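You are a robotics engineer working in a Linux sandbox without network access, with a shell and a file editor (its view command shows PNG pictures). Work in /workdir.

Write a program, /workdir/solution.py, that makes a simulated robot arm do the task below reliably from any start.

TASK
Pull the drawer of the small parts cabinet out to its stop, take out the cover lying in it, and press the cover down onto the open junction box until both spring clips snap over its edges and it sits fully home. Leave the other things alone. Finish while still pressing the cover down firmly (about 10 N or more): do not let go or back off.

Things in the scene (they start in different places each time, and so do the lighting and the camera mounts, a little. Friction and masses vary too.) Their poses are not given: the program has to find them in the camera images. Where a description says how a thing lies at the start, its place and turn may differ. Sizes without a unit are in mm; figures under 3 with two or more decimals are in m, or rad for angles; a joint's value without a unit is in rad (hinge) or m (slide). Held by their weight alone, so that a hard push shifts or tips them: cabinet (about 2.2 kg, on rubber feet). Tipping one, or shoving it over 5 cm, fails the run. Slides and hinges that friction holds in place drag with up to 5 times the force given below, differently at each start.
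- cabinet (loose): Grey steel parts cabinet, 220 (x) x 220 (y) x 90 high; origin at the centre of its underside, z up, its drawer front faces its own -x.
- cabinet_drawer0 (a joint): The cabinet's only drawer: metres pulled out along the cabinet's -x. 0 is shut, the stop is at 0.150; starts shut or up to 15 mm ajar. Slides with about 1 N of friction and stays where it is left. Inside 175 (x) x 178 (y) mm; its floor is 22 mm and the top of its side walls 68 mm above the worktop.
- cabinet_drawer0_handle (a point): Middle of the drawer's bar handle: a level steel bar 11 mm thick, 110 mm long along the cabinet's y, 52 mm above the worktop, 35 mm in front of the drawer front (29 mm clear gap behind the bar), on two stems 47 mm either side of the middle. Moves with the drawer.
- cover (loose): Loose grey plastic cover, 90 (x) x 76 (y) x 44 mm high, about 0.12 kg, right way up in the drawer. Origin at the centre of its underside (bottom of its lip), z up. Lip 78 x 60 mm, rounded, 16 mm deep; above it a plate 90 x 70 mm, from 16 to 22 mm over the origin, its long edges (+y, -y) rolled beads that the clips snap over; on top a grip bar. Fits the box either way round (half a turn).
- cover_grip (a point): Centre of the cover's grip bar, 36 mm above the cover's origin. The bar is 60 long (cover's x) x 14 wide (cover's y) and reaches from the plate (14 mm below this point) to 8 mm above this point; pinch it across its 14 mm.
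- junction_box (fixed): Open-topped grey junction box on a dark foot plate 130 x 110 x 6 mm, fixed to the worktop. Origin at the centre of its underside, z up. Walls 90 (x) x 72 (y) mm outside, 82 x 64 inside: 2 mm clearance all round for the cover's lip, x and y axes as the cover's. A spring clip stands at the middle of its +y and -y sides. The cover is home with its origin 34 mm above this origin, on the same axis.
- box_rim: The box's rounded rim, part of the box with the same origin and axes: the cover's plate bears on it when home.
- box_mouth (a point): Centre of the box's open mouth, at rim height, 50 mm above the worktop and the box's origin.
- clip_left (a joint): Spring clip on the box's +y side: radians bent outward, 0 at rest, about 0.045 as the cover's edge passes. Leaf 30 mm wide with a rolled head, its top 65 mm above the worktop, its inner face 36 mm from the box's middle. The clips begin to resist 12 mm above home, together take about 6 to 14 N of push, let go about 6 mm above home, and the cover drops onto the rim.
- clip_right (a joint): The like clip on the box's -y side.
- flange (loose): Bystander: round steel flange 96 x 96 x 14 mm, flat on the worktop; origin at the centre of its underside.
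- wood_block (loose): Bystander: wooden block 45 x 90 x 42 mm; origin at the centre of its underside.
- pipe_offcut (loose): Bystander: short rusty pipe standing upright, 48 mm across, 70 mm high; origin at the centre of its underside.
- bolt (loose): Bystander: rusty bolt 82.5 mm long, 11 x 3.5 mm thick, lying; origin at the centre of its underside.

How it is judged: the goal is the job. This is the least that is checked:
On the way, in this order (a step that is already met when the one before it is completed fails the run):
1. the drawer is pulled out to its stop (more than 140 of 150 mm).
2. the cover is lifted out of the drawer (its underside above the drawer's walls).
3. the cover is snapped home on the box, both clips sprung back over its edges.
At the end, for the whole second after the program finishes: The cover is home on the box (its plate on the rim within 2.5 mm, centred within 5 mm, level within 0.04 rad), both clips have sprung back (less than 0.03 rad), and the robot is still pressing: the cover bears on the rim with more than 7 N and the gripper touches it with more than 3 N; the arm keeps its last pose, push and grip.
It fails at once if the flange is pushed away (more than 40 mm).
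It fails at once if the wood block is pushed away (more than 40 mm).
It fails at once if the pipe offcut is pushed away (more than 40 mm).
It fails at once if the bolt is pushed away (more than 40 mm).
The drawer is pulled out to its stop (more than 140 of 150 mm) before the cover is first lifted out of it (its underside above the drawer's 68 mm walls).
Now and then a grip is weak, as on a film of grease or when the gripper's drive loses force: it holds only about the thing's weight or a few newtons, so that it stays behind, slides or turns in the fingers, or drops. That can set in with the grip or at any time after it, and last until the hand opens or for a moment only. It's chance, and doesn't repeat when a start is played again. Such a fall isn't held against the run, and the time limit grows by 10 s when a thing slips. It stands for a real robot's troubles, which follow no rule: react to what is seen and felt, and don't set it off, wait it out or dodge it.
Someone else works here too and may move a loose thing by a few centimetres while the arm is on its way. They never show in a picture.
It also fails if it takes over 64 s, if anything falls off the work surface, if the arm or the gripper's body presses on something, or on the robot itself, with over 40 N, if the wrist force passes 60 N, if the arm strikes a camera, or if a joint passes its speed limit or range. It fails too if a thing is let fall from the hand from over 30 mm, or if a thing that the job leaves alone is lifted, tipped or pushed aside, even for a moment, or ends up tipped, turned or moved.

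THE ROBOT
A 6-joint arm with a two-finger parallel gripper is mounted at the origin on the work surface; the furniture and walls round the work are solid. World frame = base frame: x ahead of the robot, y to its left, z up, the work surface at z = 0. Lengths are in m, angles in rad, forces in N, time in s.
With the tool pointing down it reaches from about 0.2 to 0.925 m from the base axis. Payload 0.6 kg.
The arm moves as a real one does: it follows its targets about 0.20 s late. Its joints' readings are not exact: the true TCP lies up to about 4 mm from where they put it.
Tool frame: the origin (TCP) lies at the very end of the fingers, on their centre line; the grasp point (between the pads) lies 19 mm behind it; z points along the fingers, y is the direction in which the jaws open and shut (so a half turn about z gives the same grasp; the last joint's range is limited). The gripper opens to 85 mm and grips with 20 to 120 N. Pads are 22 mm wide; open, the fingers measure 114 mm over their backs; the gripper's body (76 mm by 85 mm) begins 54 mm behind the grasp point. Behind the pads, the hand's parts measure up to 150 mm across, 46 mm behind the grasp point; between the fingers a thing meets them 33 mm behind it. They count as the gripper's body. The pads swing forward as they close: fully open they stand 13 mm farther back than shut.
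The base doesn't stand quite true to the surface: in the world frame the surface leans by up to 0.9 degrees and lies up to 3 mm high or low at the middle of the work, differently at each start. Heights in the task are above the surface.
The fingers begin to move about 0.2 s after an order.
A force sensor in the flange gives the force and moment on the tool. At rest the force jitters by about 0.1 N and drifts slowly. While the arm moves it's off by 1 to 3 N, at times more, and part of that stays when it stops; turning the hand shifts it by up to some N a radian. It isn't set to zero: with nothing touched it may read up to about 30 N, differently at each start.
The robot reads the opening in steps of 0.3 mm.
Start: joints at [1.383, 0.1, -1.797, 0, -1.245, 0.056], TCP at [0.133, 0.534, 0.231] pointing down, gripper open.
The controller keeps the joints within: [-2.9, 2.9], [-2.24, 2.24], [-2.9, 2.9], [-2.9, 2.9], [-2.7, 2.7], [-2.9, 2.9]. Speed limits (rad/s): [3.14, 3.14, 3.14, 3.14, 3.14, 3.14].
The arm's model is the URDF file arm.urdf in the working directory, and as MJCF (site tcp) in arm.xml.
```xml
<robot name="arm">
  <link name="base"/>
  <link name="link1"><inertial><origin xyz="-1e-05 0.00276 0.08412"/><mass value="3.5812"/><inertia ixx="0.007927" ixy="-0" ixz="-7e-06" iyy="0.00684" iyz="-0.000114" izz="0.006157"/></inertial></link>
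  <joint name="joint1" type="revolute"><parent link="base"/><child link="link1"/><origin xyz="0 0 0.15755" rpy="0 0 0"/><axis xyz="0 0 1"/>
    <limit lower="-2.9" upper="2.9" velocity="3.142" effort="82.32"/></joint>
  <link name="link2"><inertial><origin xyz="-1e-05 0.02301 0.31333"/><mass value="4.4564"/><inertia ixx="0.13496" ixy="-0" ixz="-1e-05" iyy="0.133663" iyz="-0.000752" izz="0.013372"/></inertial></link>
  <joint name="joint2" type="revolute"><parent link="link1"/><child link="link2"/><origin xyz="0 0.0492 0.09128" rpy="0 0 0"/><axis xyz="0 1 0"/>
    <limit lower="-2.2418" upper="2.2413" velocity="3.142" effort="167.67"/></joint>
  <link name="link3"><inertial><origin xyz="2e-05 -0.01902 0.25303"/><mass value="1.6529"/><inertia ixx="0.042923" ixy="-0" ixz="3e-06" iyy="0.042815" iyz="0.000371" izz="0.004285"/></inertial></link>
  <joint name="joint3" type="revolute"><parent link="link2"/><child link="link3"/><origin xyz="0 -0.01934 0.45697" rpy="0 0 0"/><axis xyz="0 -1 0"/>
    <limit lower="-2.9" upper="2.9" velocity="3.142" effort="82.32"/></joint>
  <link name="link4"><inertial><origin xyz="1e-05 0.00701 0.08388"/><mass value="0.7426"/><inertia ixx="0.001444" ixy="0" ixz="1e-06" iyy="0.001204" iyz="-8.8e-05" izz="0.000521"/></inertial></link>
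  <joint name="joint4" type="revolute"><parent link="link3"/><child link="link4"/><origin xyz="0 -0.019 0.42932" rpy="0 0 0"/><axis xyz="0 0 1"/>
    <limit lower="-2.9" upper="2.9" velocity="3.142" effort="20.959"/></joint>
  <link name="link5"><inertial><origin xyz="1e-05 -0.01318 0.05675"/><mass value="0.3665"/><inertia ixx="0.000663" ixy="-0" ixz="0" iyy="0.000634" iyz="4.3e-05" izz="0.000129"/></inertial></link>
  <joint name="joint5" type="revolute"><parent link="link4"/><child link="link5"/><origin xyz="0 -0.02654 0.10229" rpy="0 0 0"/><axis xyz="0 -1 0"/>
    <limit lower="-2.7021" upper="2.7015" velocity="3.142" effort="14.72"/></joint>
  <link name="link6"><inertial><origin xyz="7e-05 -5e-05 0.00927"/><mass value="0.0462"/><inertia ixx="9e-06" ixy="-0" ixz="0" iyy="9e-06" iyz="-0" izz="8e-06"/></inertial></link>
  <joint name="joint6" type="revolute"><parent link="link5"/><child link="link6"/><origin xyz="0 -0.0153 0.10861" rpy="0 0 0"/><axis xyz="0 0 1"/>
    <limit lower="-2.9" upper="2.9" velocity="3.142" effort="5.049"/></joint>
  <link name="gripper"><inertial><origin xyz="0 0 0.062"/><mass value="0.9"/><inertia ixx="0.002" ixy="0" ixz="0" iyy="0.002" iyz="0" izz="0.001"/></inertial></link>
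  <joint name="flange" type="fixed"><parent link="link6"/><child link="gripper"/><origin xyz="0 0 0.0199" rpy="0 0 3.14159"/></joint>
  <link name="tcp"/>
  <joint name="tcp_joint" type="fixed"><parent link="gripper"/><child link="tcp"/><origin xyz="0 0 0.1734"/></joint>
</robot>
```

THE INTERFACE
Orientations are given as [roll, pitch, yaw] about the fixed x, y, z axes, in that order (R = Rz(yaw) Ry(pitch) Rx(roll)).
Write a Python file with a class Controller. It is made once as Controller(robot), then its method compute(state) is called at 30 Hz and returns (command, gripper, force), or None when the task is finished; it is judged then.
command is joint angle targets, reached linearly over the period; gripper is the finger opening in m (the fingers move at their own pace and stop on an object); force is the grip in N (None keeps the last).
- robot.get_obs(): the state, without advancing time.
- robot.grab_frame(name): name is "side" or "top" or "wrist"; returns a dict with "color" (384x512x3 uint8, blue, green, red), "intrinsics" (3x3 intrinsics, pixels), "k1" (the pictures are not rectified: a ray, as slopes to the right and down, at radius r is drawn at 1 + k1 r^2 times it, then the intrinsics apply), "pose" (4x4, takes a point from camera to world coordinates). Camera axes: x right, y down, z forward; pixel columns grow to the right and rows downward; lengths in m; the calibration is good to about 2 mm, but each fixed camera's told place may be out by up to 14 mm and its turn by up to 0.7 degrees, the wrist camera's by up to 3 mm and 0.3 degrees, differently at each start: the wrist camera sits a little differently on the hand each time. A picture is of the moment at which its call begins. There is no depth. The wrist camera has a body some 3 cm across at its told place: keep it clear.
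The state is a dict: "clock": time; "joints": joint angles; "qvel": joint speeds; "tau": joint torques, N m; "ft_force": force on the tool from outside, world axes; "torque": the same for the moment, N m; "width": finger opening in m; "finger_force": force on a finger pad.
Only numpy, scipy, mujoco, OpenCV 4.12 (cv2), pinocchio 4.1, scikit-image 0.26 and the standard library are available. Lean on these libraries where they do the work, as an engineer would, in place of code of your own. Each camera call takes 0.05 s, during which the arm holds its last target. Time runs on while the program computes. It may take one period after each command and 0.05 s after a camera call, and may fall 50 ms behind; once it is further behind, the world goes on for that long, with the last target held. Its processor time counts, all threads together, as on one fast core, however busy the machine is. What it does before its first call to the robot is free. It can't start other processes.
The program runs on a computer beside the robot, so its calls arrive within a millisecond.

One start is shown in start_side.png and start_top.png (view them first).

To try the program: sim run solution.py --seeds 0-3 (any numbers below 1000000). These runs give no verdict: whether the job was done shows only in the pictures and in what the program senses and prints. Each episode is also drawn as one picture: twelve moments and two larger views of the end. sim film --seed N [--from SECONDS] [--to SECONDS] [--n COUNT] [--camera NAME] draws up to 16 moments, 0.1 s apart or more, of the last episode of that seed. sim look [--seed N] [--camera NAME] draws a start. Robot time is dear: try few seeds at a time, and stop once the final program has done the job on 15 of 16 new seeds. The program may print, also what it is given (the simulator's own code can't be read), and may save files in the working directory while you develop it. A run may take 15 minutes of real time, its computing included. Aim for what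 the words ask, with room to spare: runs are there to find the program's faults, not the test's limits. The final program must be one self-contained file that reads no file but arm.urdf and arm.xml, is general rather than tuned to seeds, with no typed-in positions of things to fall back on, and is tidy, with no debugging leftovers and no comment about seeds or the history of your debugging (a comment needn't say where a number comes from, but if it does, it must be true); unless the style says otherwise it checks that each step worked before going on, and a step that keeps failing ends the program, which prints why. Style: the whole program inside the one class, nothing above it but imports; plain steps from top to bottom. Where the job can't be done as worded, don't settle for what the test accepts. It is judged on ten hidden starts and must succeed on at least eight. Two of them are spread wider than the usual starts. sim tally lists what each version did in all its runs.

```bash
cd /workdir; ls -la; cat arm.xml; sim --help; nproc
```

View /workdir/start_side.png

View /workdir/start_top.png

```text
total 664
drwxr-xr-x  3 agent agent   4096 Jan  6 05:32 .
drwxr-xr-x 23 root  root    4096 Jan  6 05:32 ..
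-rw-r--r--  1 agent agent   3026 Jan  1  1970 arm.urdf
-rw-r--r--  1 agent agent   2065 Jan  1  1970 arm.xml
drwxr-xr-x  2 agent agent   4096 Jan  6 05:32 pics
-rw-r--r--  1 agent agent 350459 Jan  1  1970 start_side.png
-rw-r--r--  1 agent agent 303820 Jan  1  1970 start_top.png
<mujoco model="arm">
  <compiler angle="radian" eulerseq="XYZ"/>
  <worldbody>
    <body name="link1" pos="0 0 0.15755" euler="0 0 0">
      <joint name="joint1" axis="0 0 1" range="-2.9 2.9" armature="1.83"/>
      <inertial pos="-1e-05 0.00276 0.08412" mass="3.5812" fullinertia="0.007927 0.00684 0.006157 -0 -7e-06 -0.000114"/>
      <body name="link2" pos="0 0.0492 0.09128" euler="0 0 0">
        <joint name="joint2" axis="0 1 0" range="-2.2418 2.2413" armature="4.4"/>
        <inertial pos="-1e-05 0.02301 0.31333" mass="4.4564" fullinertia="0.13496 0.133663 0.013372 -0 -1e-05 -0.000752"/>
        <body name="link3" pos="0 -0.01934 0.45697" euler="0 0 0">
          <joint name="joint3" axis="0 -1 0" range="-2.9 2.9" armature="1.55"/>
          <inertial pos="2e-05 -0.01902 0.25303" mass="1.6529" fullinertia="0.042923 0.042815 0.004285 -0 3e-06 0.000371"/>
          <body name="link4" pos="0 -0.019 0.42932" euler="0 0 0">
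            <joint name="joint4" axis="0 0 1" range="-2.9 2.9" armature="0.279"/>
            <inertial pos="1e-05 0.00701 0.08388" mass="0.7426" fullinertia="0.001444 0.001204 0.000521 0 1e-06 -8.8e-05"/>
            <body name="link5" pos="0 -0.02654 0.10229" euler="0 0 0">
              <joint name="joint5" axis="0 -1 0" range="-2.7021 2.7015" armature="0.238"/>
              <inertial pos="1e-05 -0.01318 0.05675" mass="0.3665" fullinertia="0.000663 0.000634 0.000129 -0 0 4.3e-05"/>
              <body name="link6" pos="0 -0.0153 0.10861" euler="0 0 0">
                <joint name="joint6" axis="0 0 1" range="-2.9 2.9" armature="0.00859"/>
                <inertial pos="7e-05 -5e-05 0.00927" mass="0.0462" fullinertia="9e-06 9e-06 8e-06 -0 0 -0"/>
                <body name="gripper" pos="0 0 0.0199" euler="0 0 3.14159">
                  <inertial pos="0 0 0.062" mass="0.9" diaginertia="0.002 0.002 0.001"/>
                  <site name="tcp" pos="0 0 0.1734"/>
                </body>
              </body>
            </body>
          </body>
        </body>
      </body>
    </body>
  </worldbody>
</mujoco>usage: sim [-h] {run,look,film,tally} ...

positional arguments:
  {run,look,film,tally}

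options:
  -h, --help            show this help message and exit
4
```

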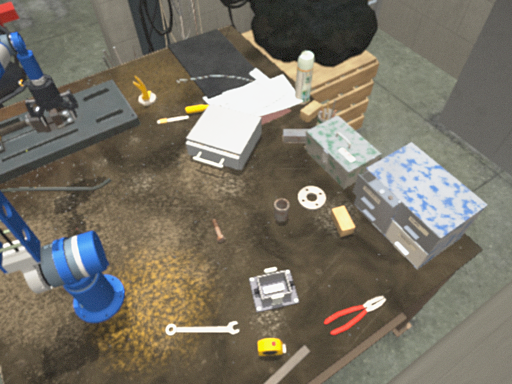

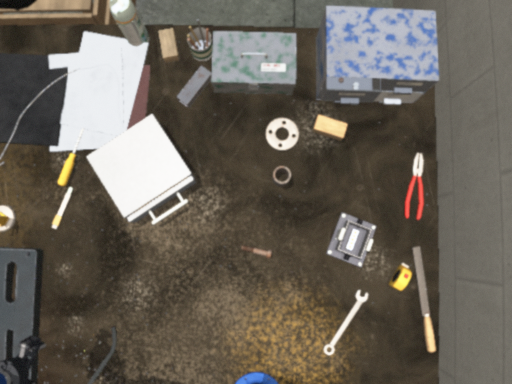

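```bash
cd /workdir; for c in run look film tally; do sim $c -h; done; ls pics; for s in 0 1 2 3 4 5; do sim look --seed $s; done; ls pics; python3 -V
```

```text
usage: sim run [-h] [--seeds SEEDS] [--film] program

positional arguments:
  program

options:
  -h, --help     show this help message and exit
  --seeds SEEDS
  --film
usage: sim look [-h] [--seed SEED] [--camera CAMERA]

options:
  -h, --help       show this help message and exit
  --seed SEED
  --camera CAMERA
usage: sim film [-h] [--seed SEED] [--from START] [--to STOP] [--n N]
                [--camera CAMERA]

options:
  -h, --help       show this help message and exit
  --seed SEED
  --from START
  --to STOP
  --n N
  --camera CAMERA
usage: sim tally [-h] [program]

positional arguments:
  program

options:
  -h, --help  show this help message and exit
picture: /workdir/pics/look_1.png
picture: /workdir/pics/look_2.png
picture: /workdir/pics/look_3.png
picture: /workdir/pics/look_4.png
picture: /workdir/pics/look_5.png
picture: /workdir/pics/look_6.png
look_1.png
look_2.png
look_3.png
look_4.png
look_5.png
look_6.png
Python 3.13.15
```

View /workdir/pics/look_1.png

View /workdir/pics/look_2.png

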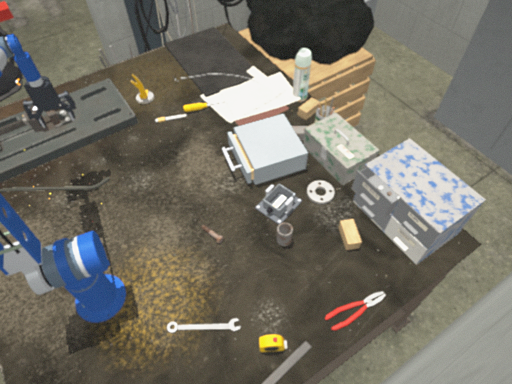

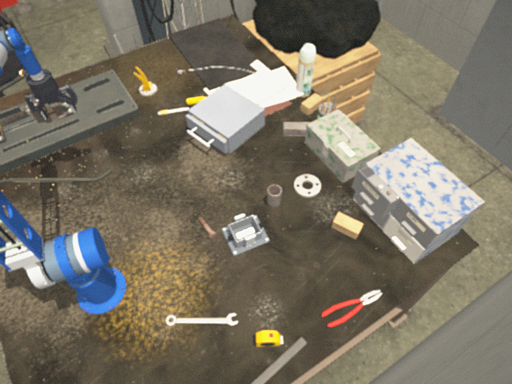

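```bash
cd /workdir; mkdir -p dev data; cat > dev/cap.py <<'E'
import numpy as np, pickle, time, os
class Controller:
    def __init__(s, robot): s.r=robot
    def compute(s, st):
        d={n:s.r.grab_frame(n) for n in ("top","side","wrist")}
        d['st']=st
        n=len([f for f in os.listdir('/workdir/data') if f.startswith('cap')])
        key=int(abs(d['top']['pose'][0,3])*1e7)%100000
        pickle.dump(d,open(f'/workdir/data/cap_{key}.pkl','wb'))
        print('key',key)
        if n==0:
            print(st)
            for k in ("top","side","wrist"): print(k,{a:b for a,b in d[k].items() if a!='color'})
        return None
E
time sim run dev/cap.py --seeds 0-3; ls data pics
```

```text
seed 0: ran (1.45 s)
  peaks (forces smoothed over 0.04 s; joint_speed as a share of its limit): {'wrist_N': 0.02, 'joint_speed': 0.0}
  printed:
    key 24086
seed 1: ran (1.45 s)
  peaks (forces smoothed over 0.04 s; joint_speed as a share of its limit): {'wrist_N': 0.03, 'joint_speed': 0.0}
  printed:
    key 88649
seed 2: ran (1.45 s)
  peaks (forces smoothed over 0.04 s; joint_speed as a share of its limit): {'wrist_N': 0.02, 'joint_speed': 0.0}
  printed:
    key 15246
    {'clock': 0.0, 'joints': array([ 1.38340042e+00,  1.00330351e-01, -1.79842022e+00,  6.24086530e-05,
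           -1.24473185e+00,  5.64021496e-02]), 'qvel': array([-0.00047843, -0.0006647 ,  0.00155463,  0.0006215 ,  0.00023877,
           -0.00153012]), 'tau': array([  0.07687519, -17.24453893,  13.89814151,  -0.49785596,
            -0.01901548,  -0.03411182]), 'ft_force': array([ -0.37832952,  -3.27144927, -13.41870812]), 'torque': array([ 0.09650575,  0.19134248, -0.04789996]), 'finger_force': 0.0, 'width': 0.085514}
    top {'intrinsics': array([[466.70756689,   0.        , 252.16163962],
           [  0.        , 466.70756689, 191.92628022],
           [  0.        ,   0.        ,   1.        ]]), 'k1': -0.09771971778861933, 'pose': array([[-0.03048129, -0.99176915,  0.12435769,  0.4215246 ],
           [-0.99935573,  0.03259749,  0.01501749,  0.01549519],
           [-0.01894764, -0.12381982, -0.9921238 ,  1.39924986],
           [ 0.        ,  0.        ,  0.        ,  1.        ]])}
    side {'intrinsics': array([[386.75064031,   0.        , 256.05855483],
           [  0.        , 386.75064031, 193.61710729],
           [  0.        ,   0.        ,   1.        ]]), 'k1': -0.019545223572056493, 'pose': array([[ 0.84557608, -0.43046431,  0.31575554,  0.18948247],
           [-0.53370248, -0.66748635,  0.51925295, -0.63610132],
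           [-0.01275735, -0.60758739, -0.79415037,  1.13510692],
           [ 0.        ,  0.        ,  0.        ,  1.        ]])}
    wrist {'intrinsics': array([[406.3359175 ,   0.        , 255.16609634],
           [  0.        , 406.3359175 , 197.30432659],
           [  0.        ,   0.        ,   1.        ]]), 'k1': 0.048389504152404096, 'pose': array([[ 0.97037371, -0.23029706, -0.07306252,  0.16720089],
           [-0.24160228, -0.92715781, -0.28636818,  0.60036232],
           [-0.00179074,  0.29553622, -0.95532986,  0.37151185],
           [ 0.        ,  0.        ,  0.        ,  1.        ]])}
seed 3: ran (1.45 s)
  peaks (forces smoothed over 0.04 s; joint_speed as a share of its limit): {'wrist_N': 0.03, 'joint_speed': 0.0}
  printed:
    key 88215
4 run
data:
cap_15246.pkl
cap_24086.pkl
cap_88215.pkl
cap_88649.pkl

pics:
look_1.png
look_2.png
look_3.png
look_4.png
look_5.png
look_6.png

real	0m5.322s
user	0m0.021s
sys	0m0.011s
```

```bash
cd /workdir; sim run dev/cap.py --seeds 4-15 | grep -E "key" | tr '\n' ' '; cat > dev/mont.py <<'E'
import pickle,glob,cv2,numpy as np
fs=sorted(glob.glob('data/cap_*.pkl'))
D=[pickle.load(open(f,'rb')) for f in fs]
ims=[]
for f,d in zip(fs,D):
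    im=d['top']['color'].copy(); cv2.putText(im,f[9:-4],(5,370),0,0.7,(0,255,255),2); ims.append(im)
cv2.imwrite('pics/m.png',np.vstack([np.hstack(ims[i:i+4]) for i in range(0,16,4)]))
cv2.imwrite('pics/w.png',np.hstack([d['wrist']['color'] for d in D[:3]]))
for d in D: print(d['top']['pose'][:3,3].round(3),d['top']['intrinsics'][0,0].round(),round(d['top']['k1'],3),d['wrist']['pose'][:3,3].round(3),d['wrist']['intrinsics'][0,0].round(),d['st']['joints'].round(2))
E
python3 dev/mont.py
```

View /workdir/pics/m.png

View /workdir/pics/w.png

```text
    key 77216     key 30824     key 18732     key 16698     key 86372     key 93873     key 1506     key 13025     key 93477     key 83323     key 18177     key 69238 [0.401 0.042 1.36 ] 467.0 -0.098 [0.167 0.6   0.372] 406.0 [ 1.38  0.1  -1.8   0.   -1.24  0.06]
[0.44  0.021 1.398] 467.0 -0.098 [0.167 0.601 0.372] 406.0 [ 1.38  0.1  -1.8   0.   -1.24  0.06]
[0.422 0.015 1.399] 467.0 -0.098 [0.167 0.6   0.372] 406.0 [ 1.38  0.1  -1.8   0.   -1.24  0.06]
[0.422 0.03  1.362] 467.0 -0.098 [0.167 0.6   0.372] 406.0 [ 1.38  0.1  -1.8   0.   -1.24  0.06]
[0.402 0.048 1.363] 467.0 -0.098 [0.167 0.6   0.372] 406.0 [ 1.38  0.1  -1.8   0.   -1.24  0.06]
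[0.432 0.017 1.399] 467.0 -0.098 [0.167 0.6   0.372] 406.0 [ 1.38  0.1  -1.8   0.   -1.24  0.06]
[0.442 0.038 1.376] 467.0 -0.098 [0.167 0.6   0.372] 406.0 [ 1.38  0.1  -1.8   0.   -1.24  0.06]
[0.413 0.019 1.387] 467.0 -0.098 [0.167 0.6   0.372] 406.0 [ 1.38  0.1  -1.8   0.   -1.24  0.06]
[0.417 0.005 1.363] 467.0 -0.098 [0.167 0.6   0.372] 406.0 [ 1.38  0.1  -1.8   0.   -1.24  0.06]
[0.448 0.042 1.36 ] 467.0 -0.098 [0.167 0.6   0.372] 406.0 [ 1.38  0.1  -1.8   0.   -1.24  0.06]
[0.448 0.02  1.377] 467.0 -0.098 [0.167 0.6   0.372] 406.0 [ 1.38  0.1  -1.8   0.   -1.24  0.06]
[0.419 0.042 1.388] 467.0 -0.098 [0.167 0.6   0.372] 406.0 [ 1.38  0.1  -1.8   0.   -1.24  0.06]
[0.419 0.024 1.389] 467.0 -0.098 [0.167 0.6   0.372] 406.0 [ 1.38  0.1  -1.8   0.   -1.24  0.06]
[0.449 0.043 1.364] 467.0 -0.098 [0.167 0.601 0.372] 406.0 [ 1.38  0.1  -1.8   0.   -1.24  0.06]
[0.399 0.04  1.392] 467.0 -0.098 [0.167 0.601 0.372] 406.0 [ 1.38  0.1  -1.8   0.   -1.24  0.06]
[0.429 0.044 1.391] 467.0 -0.098 [0.167 0.601 0.372] 406.0 [ 1.38  0.1  -1.8   0.   -1.24  0.06]
```

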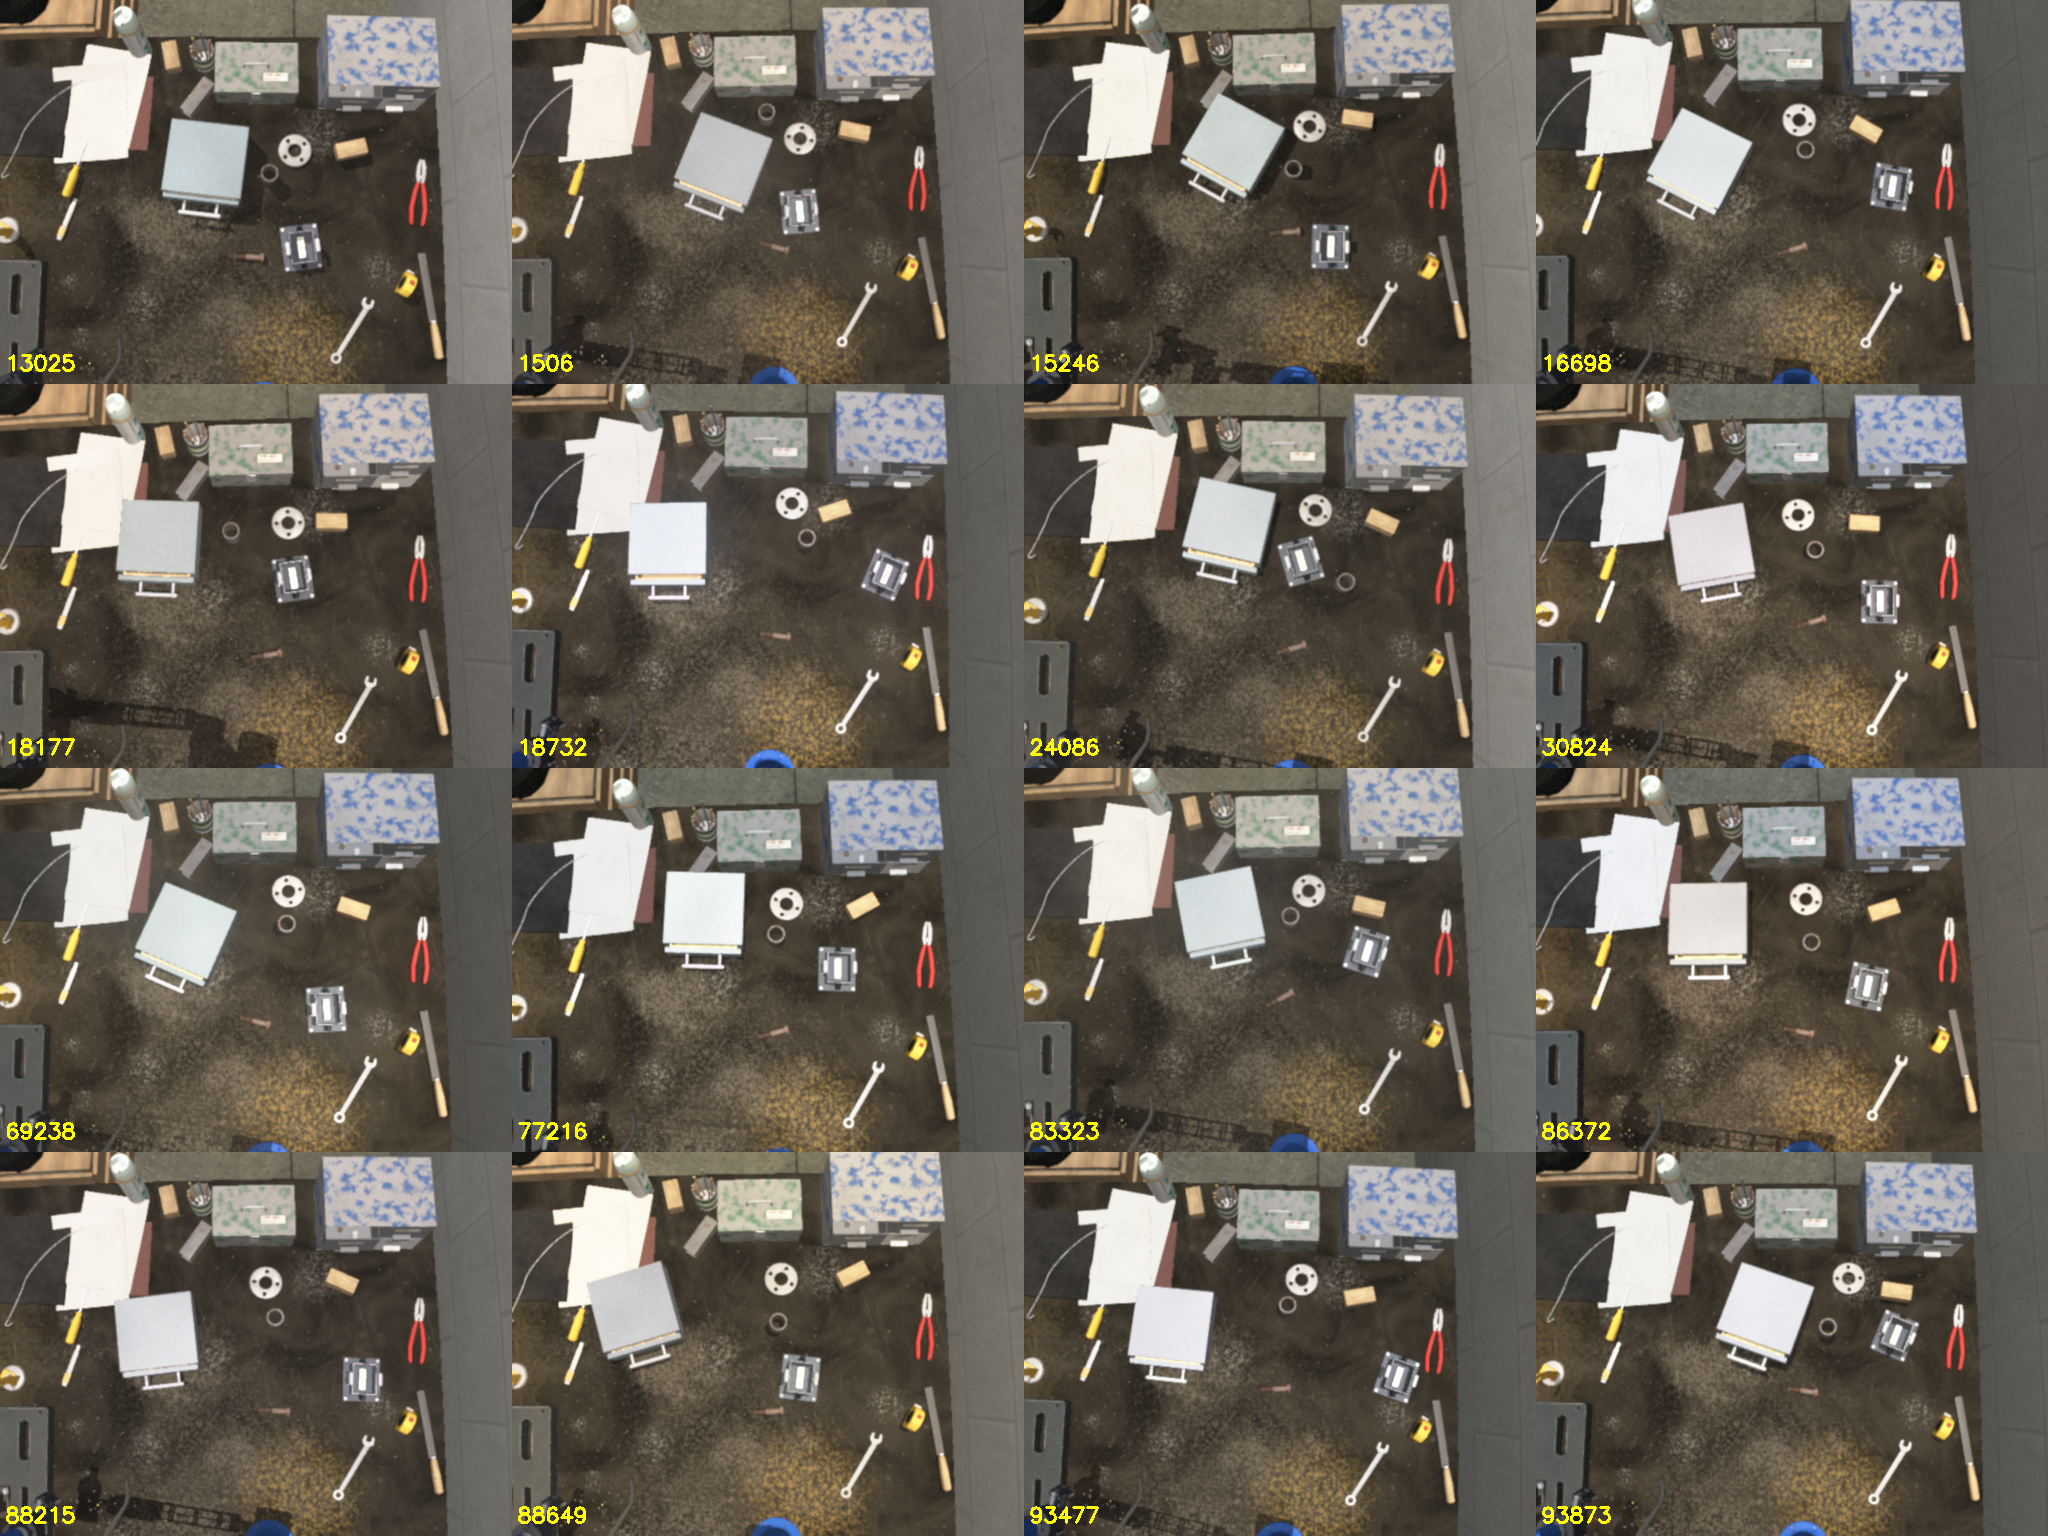

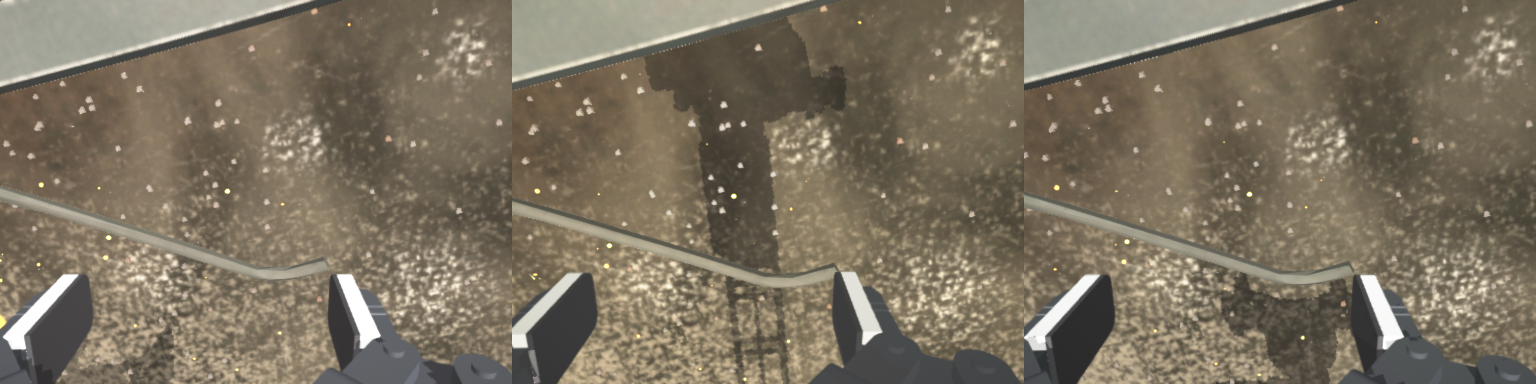

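```bash
cd /workdir; cat > dev/t1.py <<'E'
import pickle,glob,cv2,numpy as np,mujoco,time
m=mujoco.MjModel.from_xml_path('arm.xml');dd=mujoco.MjData(m)
fs=sorted(glob.glob('data/cap_*.pkl'))
D=[pickle.load(open(f,'rb')) for f in fs]
np.set_printoptions(precision=4,suppress=True)
for d in D[:3]:
    dd.qpos[:]=d['st']['joints'];mujoco.mj_kinematics(m,dd)
    T=np.eye(4);T[:3,:3]=dd.site_xmat[0].reshape(3,3);T[:3,3]=dd.site_xpos[0]
    print(T);print(np.linalg.inv(T)@d['wrist']['pose'])
def project(f,P):
    c=(P-f['pose'][:3,3])@f['pose'][:3,:3]
    s=c[...,:2]/c[...,2:]
    s=s*(1+f['k1']*(s*s).sum(-1,keepdims=True))
    K=f['intrinsics'];return s*[K[0,0],K[1,1]]+K[:2,2]
def ortho(f,z,x0,x1,y0,y1,res):
    X,Y=np.meshgrid(np.arange(x0,x1,res),np.arange(y0,y1,res))
    uv=project(f,np.stack([X,Y,X*0+z],-1)).astype('f4')
    return cv2.remap(f['color'],uv[...,0],uv[...,1],cv2.INTER_CUBIC)
cv2.imwrite('pics/o.png',np.hstack([ortho(d['top'],.06,.2,.9,-.5,.6,.001) for d in D[:3]]))
E
python3 dev/t1.py
```

View /workdir/pics/o.png

```text
[[ 0.2414  0.9704 -0.0003  0.1326]
 [ 0.9704 -0.2414 -0.0014  0.5331]
 [-0.0014  0.     -1.      0.2306]
 [ 0.      0.      0.      1.    ]]
[[-0.0002 -0.9559 -0.2937  0.0734]
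 [ 1.      0.0004 -0.0018  0.0173]
 [ 0.0018 -0.2937  0.9559 -0.1413]
 [ 0.      0.      0.      1.    ]]
[[ 0.2414  0.9704 -0.0002  0.1327]
 [ 0.9704 -0.2414 -0.0006  0.5337]
 [-0.0006 -0.     -1.      0.231 ]
 [ 0.      0.      0.      1.    ]]
[[-0.0002 -0.9559 -0.2937  0.0734]
 [ 1.      0.0003 -0.0018  0.0173]
 [ 0.0018 -0.2937  0.9559 -0.1413]
 [ 0.      0.      0.      1.    ]]
[[ 0.2414  0.9704 -0.0004  0.1326]
 [ 0.9704 -0.2414 -0.0018  0.5331]
 [-0.0019  0.     -1.      0.2304]
 [ 0.      0.      0.      1.    ]]
[[-0.0002 -0.9559 -0.2937  0.0734]
 [ 1.      0.0004 -0.0018  0.0173]
 [ 0.0018 -0.2937  0.9559 -0.1413]
 [ 0.      0.      0.      1.    ]]
```

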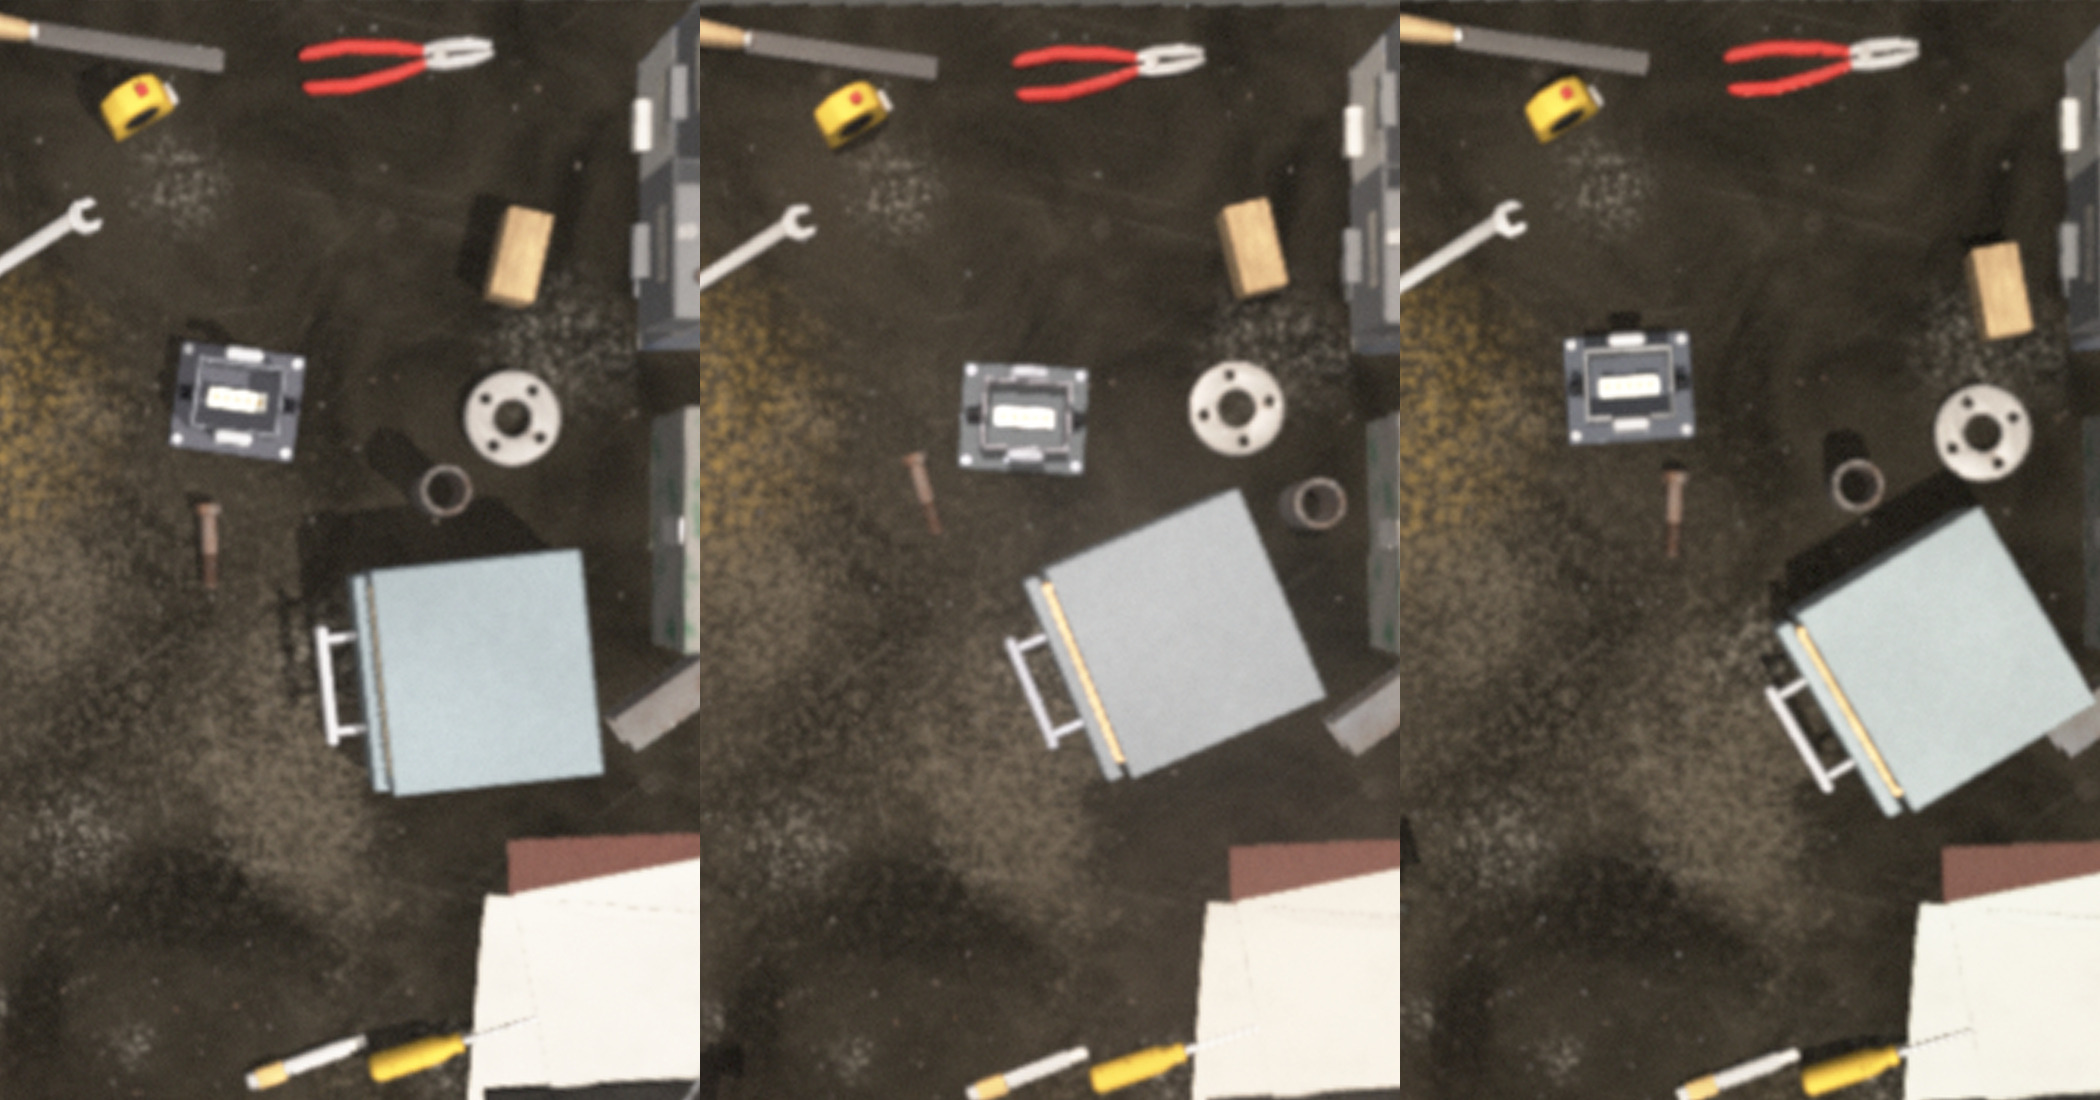

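```bash
cd /workdir; cat > dev/base.py <<'E'
import numpy as np, cv2, mujoco, pickle, os
from scipy.spatial.transform import Rotation as Rot
class Base:
    DT=1/30
    def __init__(s, robot):
        s.model=mujoco.MjModel.from_xml_path('arm.xml'); s.data=mujoco.MjData(s.model)
        s.robot=robot; s.steps=s.job(); s.q=None; s.opening=0.085; s.grip=40
    def compute(s,st):
        s.state=st
        if s.q is None: s.q=np.array(st['joints'])
        try: next(s.steps)
        except StopIteration: return None
        return s.q,s.opening,s.grip
    def fk(s,q):
        s.data.qpos[:]=q; mujoco.mj_kinematics(s.model,s.data)
        T=np.eye(4);T[:3,:3]=s.data.site_xmat[0].reshape(3,3);T[:3,3]=s.data.site_xpos[0];return T
    def ik(s,T,q):
        q=q.copy();J=np.zeros((6,6))
        for _ in range(30):
            C=s.fk(q);e=np.r_[T[:3,3]-C[:3,3],Rot.from_matrix(T[:3,:3]@C[:3,:3].T).as_rotvec()]
            if np.abs(e).max()<1e-5:break
            mujoco.mj_comPos(s.model,s.data);mujoco.mj_jacSite(s.model,s.data,J[:3],J[3:],0)
            d=J.T@np.linalg.solve(J@J.T+1e-5*np.eye(6),e);q+=d*min(1,.4/np.abs(d).max())
        return q
    def tool(s,p,yaw,tilt=0):
        T=np.eye(4);T[:3,:3]=Rot.from_euler('xyz',[np.pi+tilt,0,yaw]).as_matrix();T[:3,3]=p;return T
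    def move(s,T,v=.4,w=1.5):
        A=s.fk(s.q);r=Rot.from_matrix(T[:3,:3]@A[:3,:3].T).as_rotvec();d=T[:3,3]-A[:3,3]
        n=int(max(np.linalg.norm(d)/v*1.6,np.linalg.norm(r)/w*1.6,.4)/s.DT)
        for i in range(1,n+1):
            u=(1-np.cos(np.pi*i/n))/2;B=np.eye(4);B[:3,3]=A[:3,3]+u*d;B[:3,:3]=Rot.from_rotvec(u*r).as_matrix()@A[:3,:3]
            s.q=s.ik(B,s.q);yield
    def wait(s,t):
        for _ in range(round(t/s.DT)): yield
    @staticmethod
    def project(f,P):
        c=(P-f['pose'][:3,3])@f['pose'][:3,:3]
        r=c[...,:2]/c[...,2:]
        r=r*(1+f['k1']*(r*r).sum(-1,keepdims=True))
        K=f['intrinsics'];return r*[K[0,0],K[1,1]]+K[:2,2]
    def ortho(s,f,z,lo,hi,res):
        X,Y=np.meshgrid(np.arange(lo[0],hi[0],res),np.arange(lo[1],hi[1],res))
        uv=s.project(f,np.stack([X,Y,X*0+z],-1)).astype('f4')
        return cv2.remap(f['color'],uv[...,0],uv[...,1],cv2.INTER_LINEAR,borderMode=cv2.BORDER_REPLICATE)
    @staticmethod
    def rect(lx,ly,z,cx=0,cy=0):
        c=[(cx+a*lx/2,cy+b*ly/2,z) for a,b in((-1,-1),(1,-1),(1,1),(-1,1))]
        return [(c[i],c[(i+1)%4]) for i in range(4)]
    def search(s,f,edges,lo,hi,res,yaws,soft=8):
        P=[];D=[]
        for a,b in np.array(edges):
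            L=np.linalg.norm(b-a);n=max(2,int(L/res*1.5));P.append(a+(np.arange(n)[:,None]+.5)/n*(b-a));D+=[np.arctan2(*(b-a)[1::-1])]*n
        P=np.vstack(P);D=np.array(D);R=int(np.hypot(P[:,0],P[:,1]).max()/res)+2
        lo=np.array(lo);hi=np.array(hi);F={}
        for z in np.unique(P[:,2].round(4)):
            im=s.ortho(f,z,lo-R*res,hi+R*res,res).astype('f4')
            gx=cv2.Sobel(im,-1,1,0)/8;gy=cv2.Sobel(im,-1,0,1)/8
            a=(gy*gy-gx*gx).mean(2);b=(-2*gx*gy).mean(2);m=(gx*gx+gy*gy).mean(2)+soft**2
            F[z]=cv2.GaussianBlur(np.dstack([a/m,b/m]),(0,0),.8)
        best=None
        out=[]
        for yaw in yaws:
            c,n=np.cos(yaw),np.sin(yaw);ij=np.rint(P[:,:2]@np.array([[c,n],[-n,c]])/res).astype(int)+R;S=0
            for z in F:
                k=P[:,2].round(4)==z;t=np.zeros((2*R+1,2*R+1,2),'f4')
                np.add.at(t,(ij[k,1],ij[k,0]),np.c_[np.cos(2*(D[k]+yaw)),np.sin(2*(D[k]+yaw))]/len(P))
                S=S+cv2.matchTemplate(F[z],t,cv2.TM_CCORR)
            out.append(S)
        out=np.array(out);res_=[]
        for _ in range(2):
            k,j,i=np.unravel_index(out.argmax(),out.shape);res_.append((out[k,j,i],lo[0]+i*res,lo[1]+j*res,yaws[k]))
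            r=int(.04/res);out[:,max(0,j-r):j+r,max(0,i-r):i+r]=-1
        return np.array(res_)
    def coarse(s,f):
        cab=s.search(f,s.rect(.22,.22,.09),(.3,-.5),(.85,.55),.004,np.radians(np.arange(-45,45,3)))
        box=s.search(f,s.rect(.13,.11,.006)+s.rect(.06,.02,.006),(.25,-.55),(.8,.5),.003,np.radians(np.arange(-90,90,5)))
        return cab,box
E
cat > dev/t2.py <<'E'
import sys;sys.path.insert(0,'dev')
from base import *
import glob,time
cv2.setNumThreads(1)
np.set_printoptions(precision=3,suppress=True,linewidth=200)
class B(Base):
    def job(s): yield
b=B(None)
for f in sorted(glob.glob('data/cap_*.pkl')):
    d=pickle.load(open(f,'rb'));t=time.time();c,x=b.coarse(d['top']);print(f[9:-4],c.ravel(),x.ravel(),round(time.time()-t,2))
E
python3 dev/t2.py
```

```text
13025 [ 0.832  0.672  0.168 -0.105  0.442  0.628  0.176 -0.105] [ 0.639  0.439 -0.106  0.087  0.39   0.778  0.341 -0.175] 0.41
1506 [ 0.757  0.672  0.132 -0.419  0.412  0.628  0.152 -0.367] [ 0.67   0.526 -0.088  0.087  0.31   0.724  0.068  1.134] 0.39
15246 [ 0.728  0.736  0.156 -0.524  0.426  0.688  0.184 -0.524] [ 0.63   0.43  -0.118 -0.087  0.324  0.766  0.086 -0.524] 0.39
16698 [ 0.791  0.664  0.26  -0.471  0.39   0.804  0.468  0.   ] [ 0.596  0.598 -0.295 -0.175  0.318  0.7    0.194 -0.436] 0.41
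18177 [ 0.655  0.708  0.312 -0.052  0.379  0.652  0.316 -0.052] [ 0.61   0.598 -0.073  0.087  0.305  0.742 -0.175 -1.571] 0.4
18732 [0.65  0.668 0.3   0.052 0.39  0.612 0.3   0.   ] [ 0.583  0.595 -0.343 -0.349  0.35   0.64   0.494  0.087] 0.39
24086 [ 0.742  0.756  0.18  -0.209  0.406  0.7    0.192 -0.209] [ 0.674  0.655 -0.025  0.262  0.325  0.643  0.014  0.262] 0.41
30824 [0.827 0.676 0.248 0.157 0.438 0.632 0.24  0.157] [ 0.611  0.511 -0.238 -0.087  0.321  0.754  0.209  0.175] 0.42
69238 [ 0.74   0.664  0.232 -0.419  0.417  0.616  0.252 -0.419] [ 0.636  0.448 -0.166  0.087  0.318  0.757  0.272  1.134] 0.42
77216 [ 0.74   0.736  0.192 -0.052  0.412  0.692  0.196 -0.052] [ 0.684  0.571 -0.184 -0.087  0.293  0.73   0.266 -0.087] 0.41
83323 [0.774 0.724 0.204 0.209 0.433 0.676 0.196 0.209] [ 0.649  0.61  -0.217 -0.349  0.319  0.781  0.29   0.175] 0.4
86372 [ 0.731  0.708  0.244  0.     0.44   0.804  0.46  -0.052] [ 0.651  0.514 -0.214 -0.262  0.325  0.778  0.194  0.   ] 0.4
88215 [0.785 0.608 0.3   0.105 0.451 0.564 0.296 0.105] [ 0.578  0.475 -0.295 -0.087  0.385  0.643  0.497  0.087] 0.41
88649 [0.712 0.66  0.404 0.262 0.402 0.616 0.388 0.314] [ 0.646  0.466 -0.061 -0.175  0.29   0.628  0.479  0.262] 0.4
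93477 [ 0.681  0.628  0.336 -0.105  0.428  0.584  0.34  -0.052] [ 0.591  0.502 -0.328 -0.349  0.326  0.691  0.29  -0.087] 0.4
93873 [ 0.766  0.696  0.12  -0.314  0.442  0.64   0.14  -0.314] [ 0.606  0.634 -0.268 -0.436  0.325  0.751  0.056  1.222] 0.42
```

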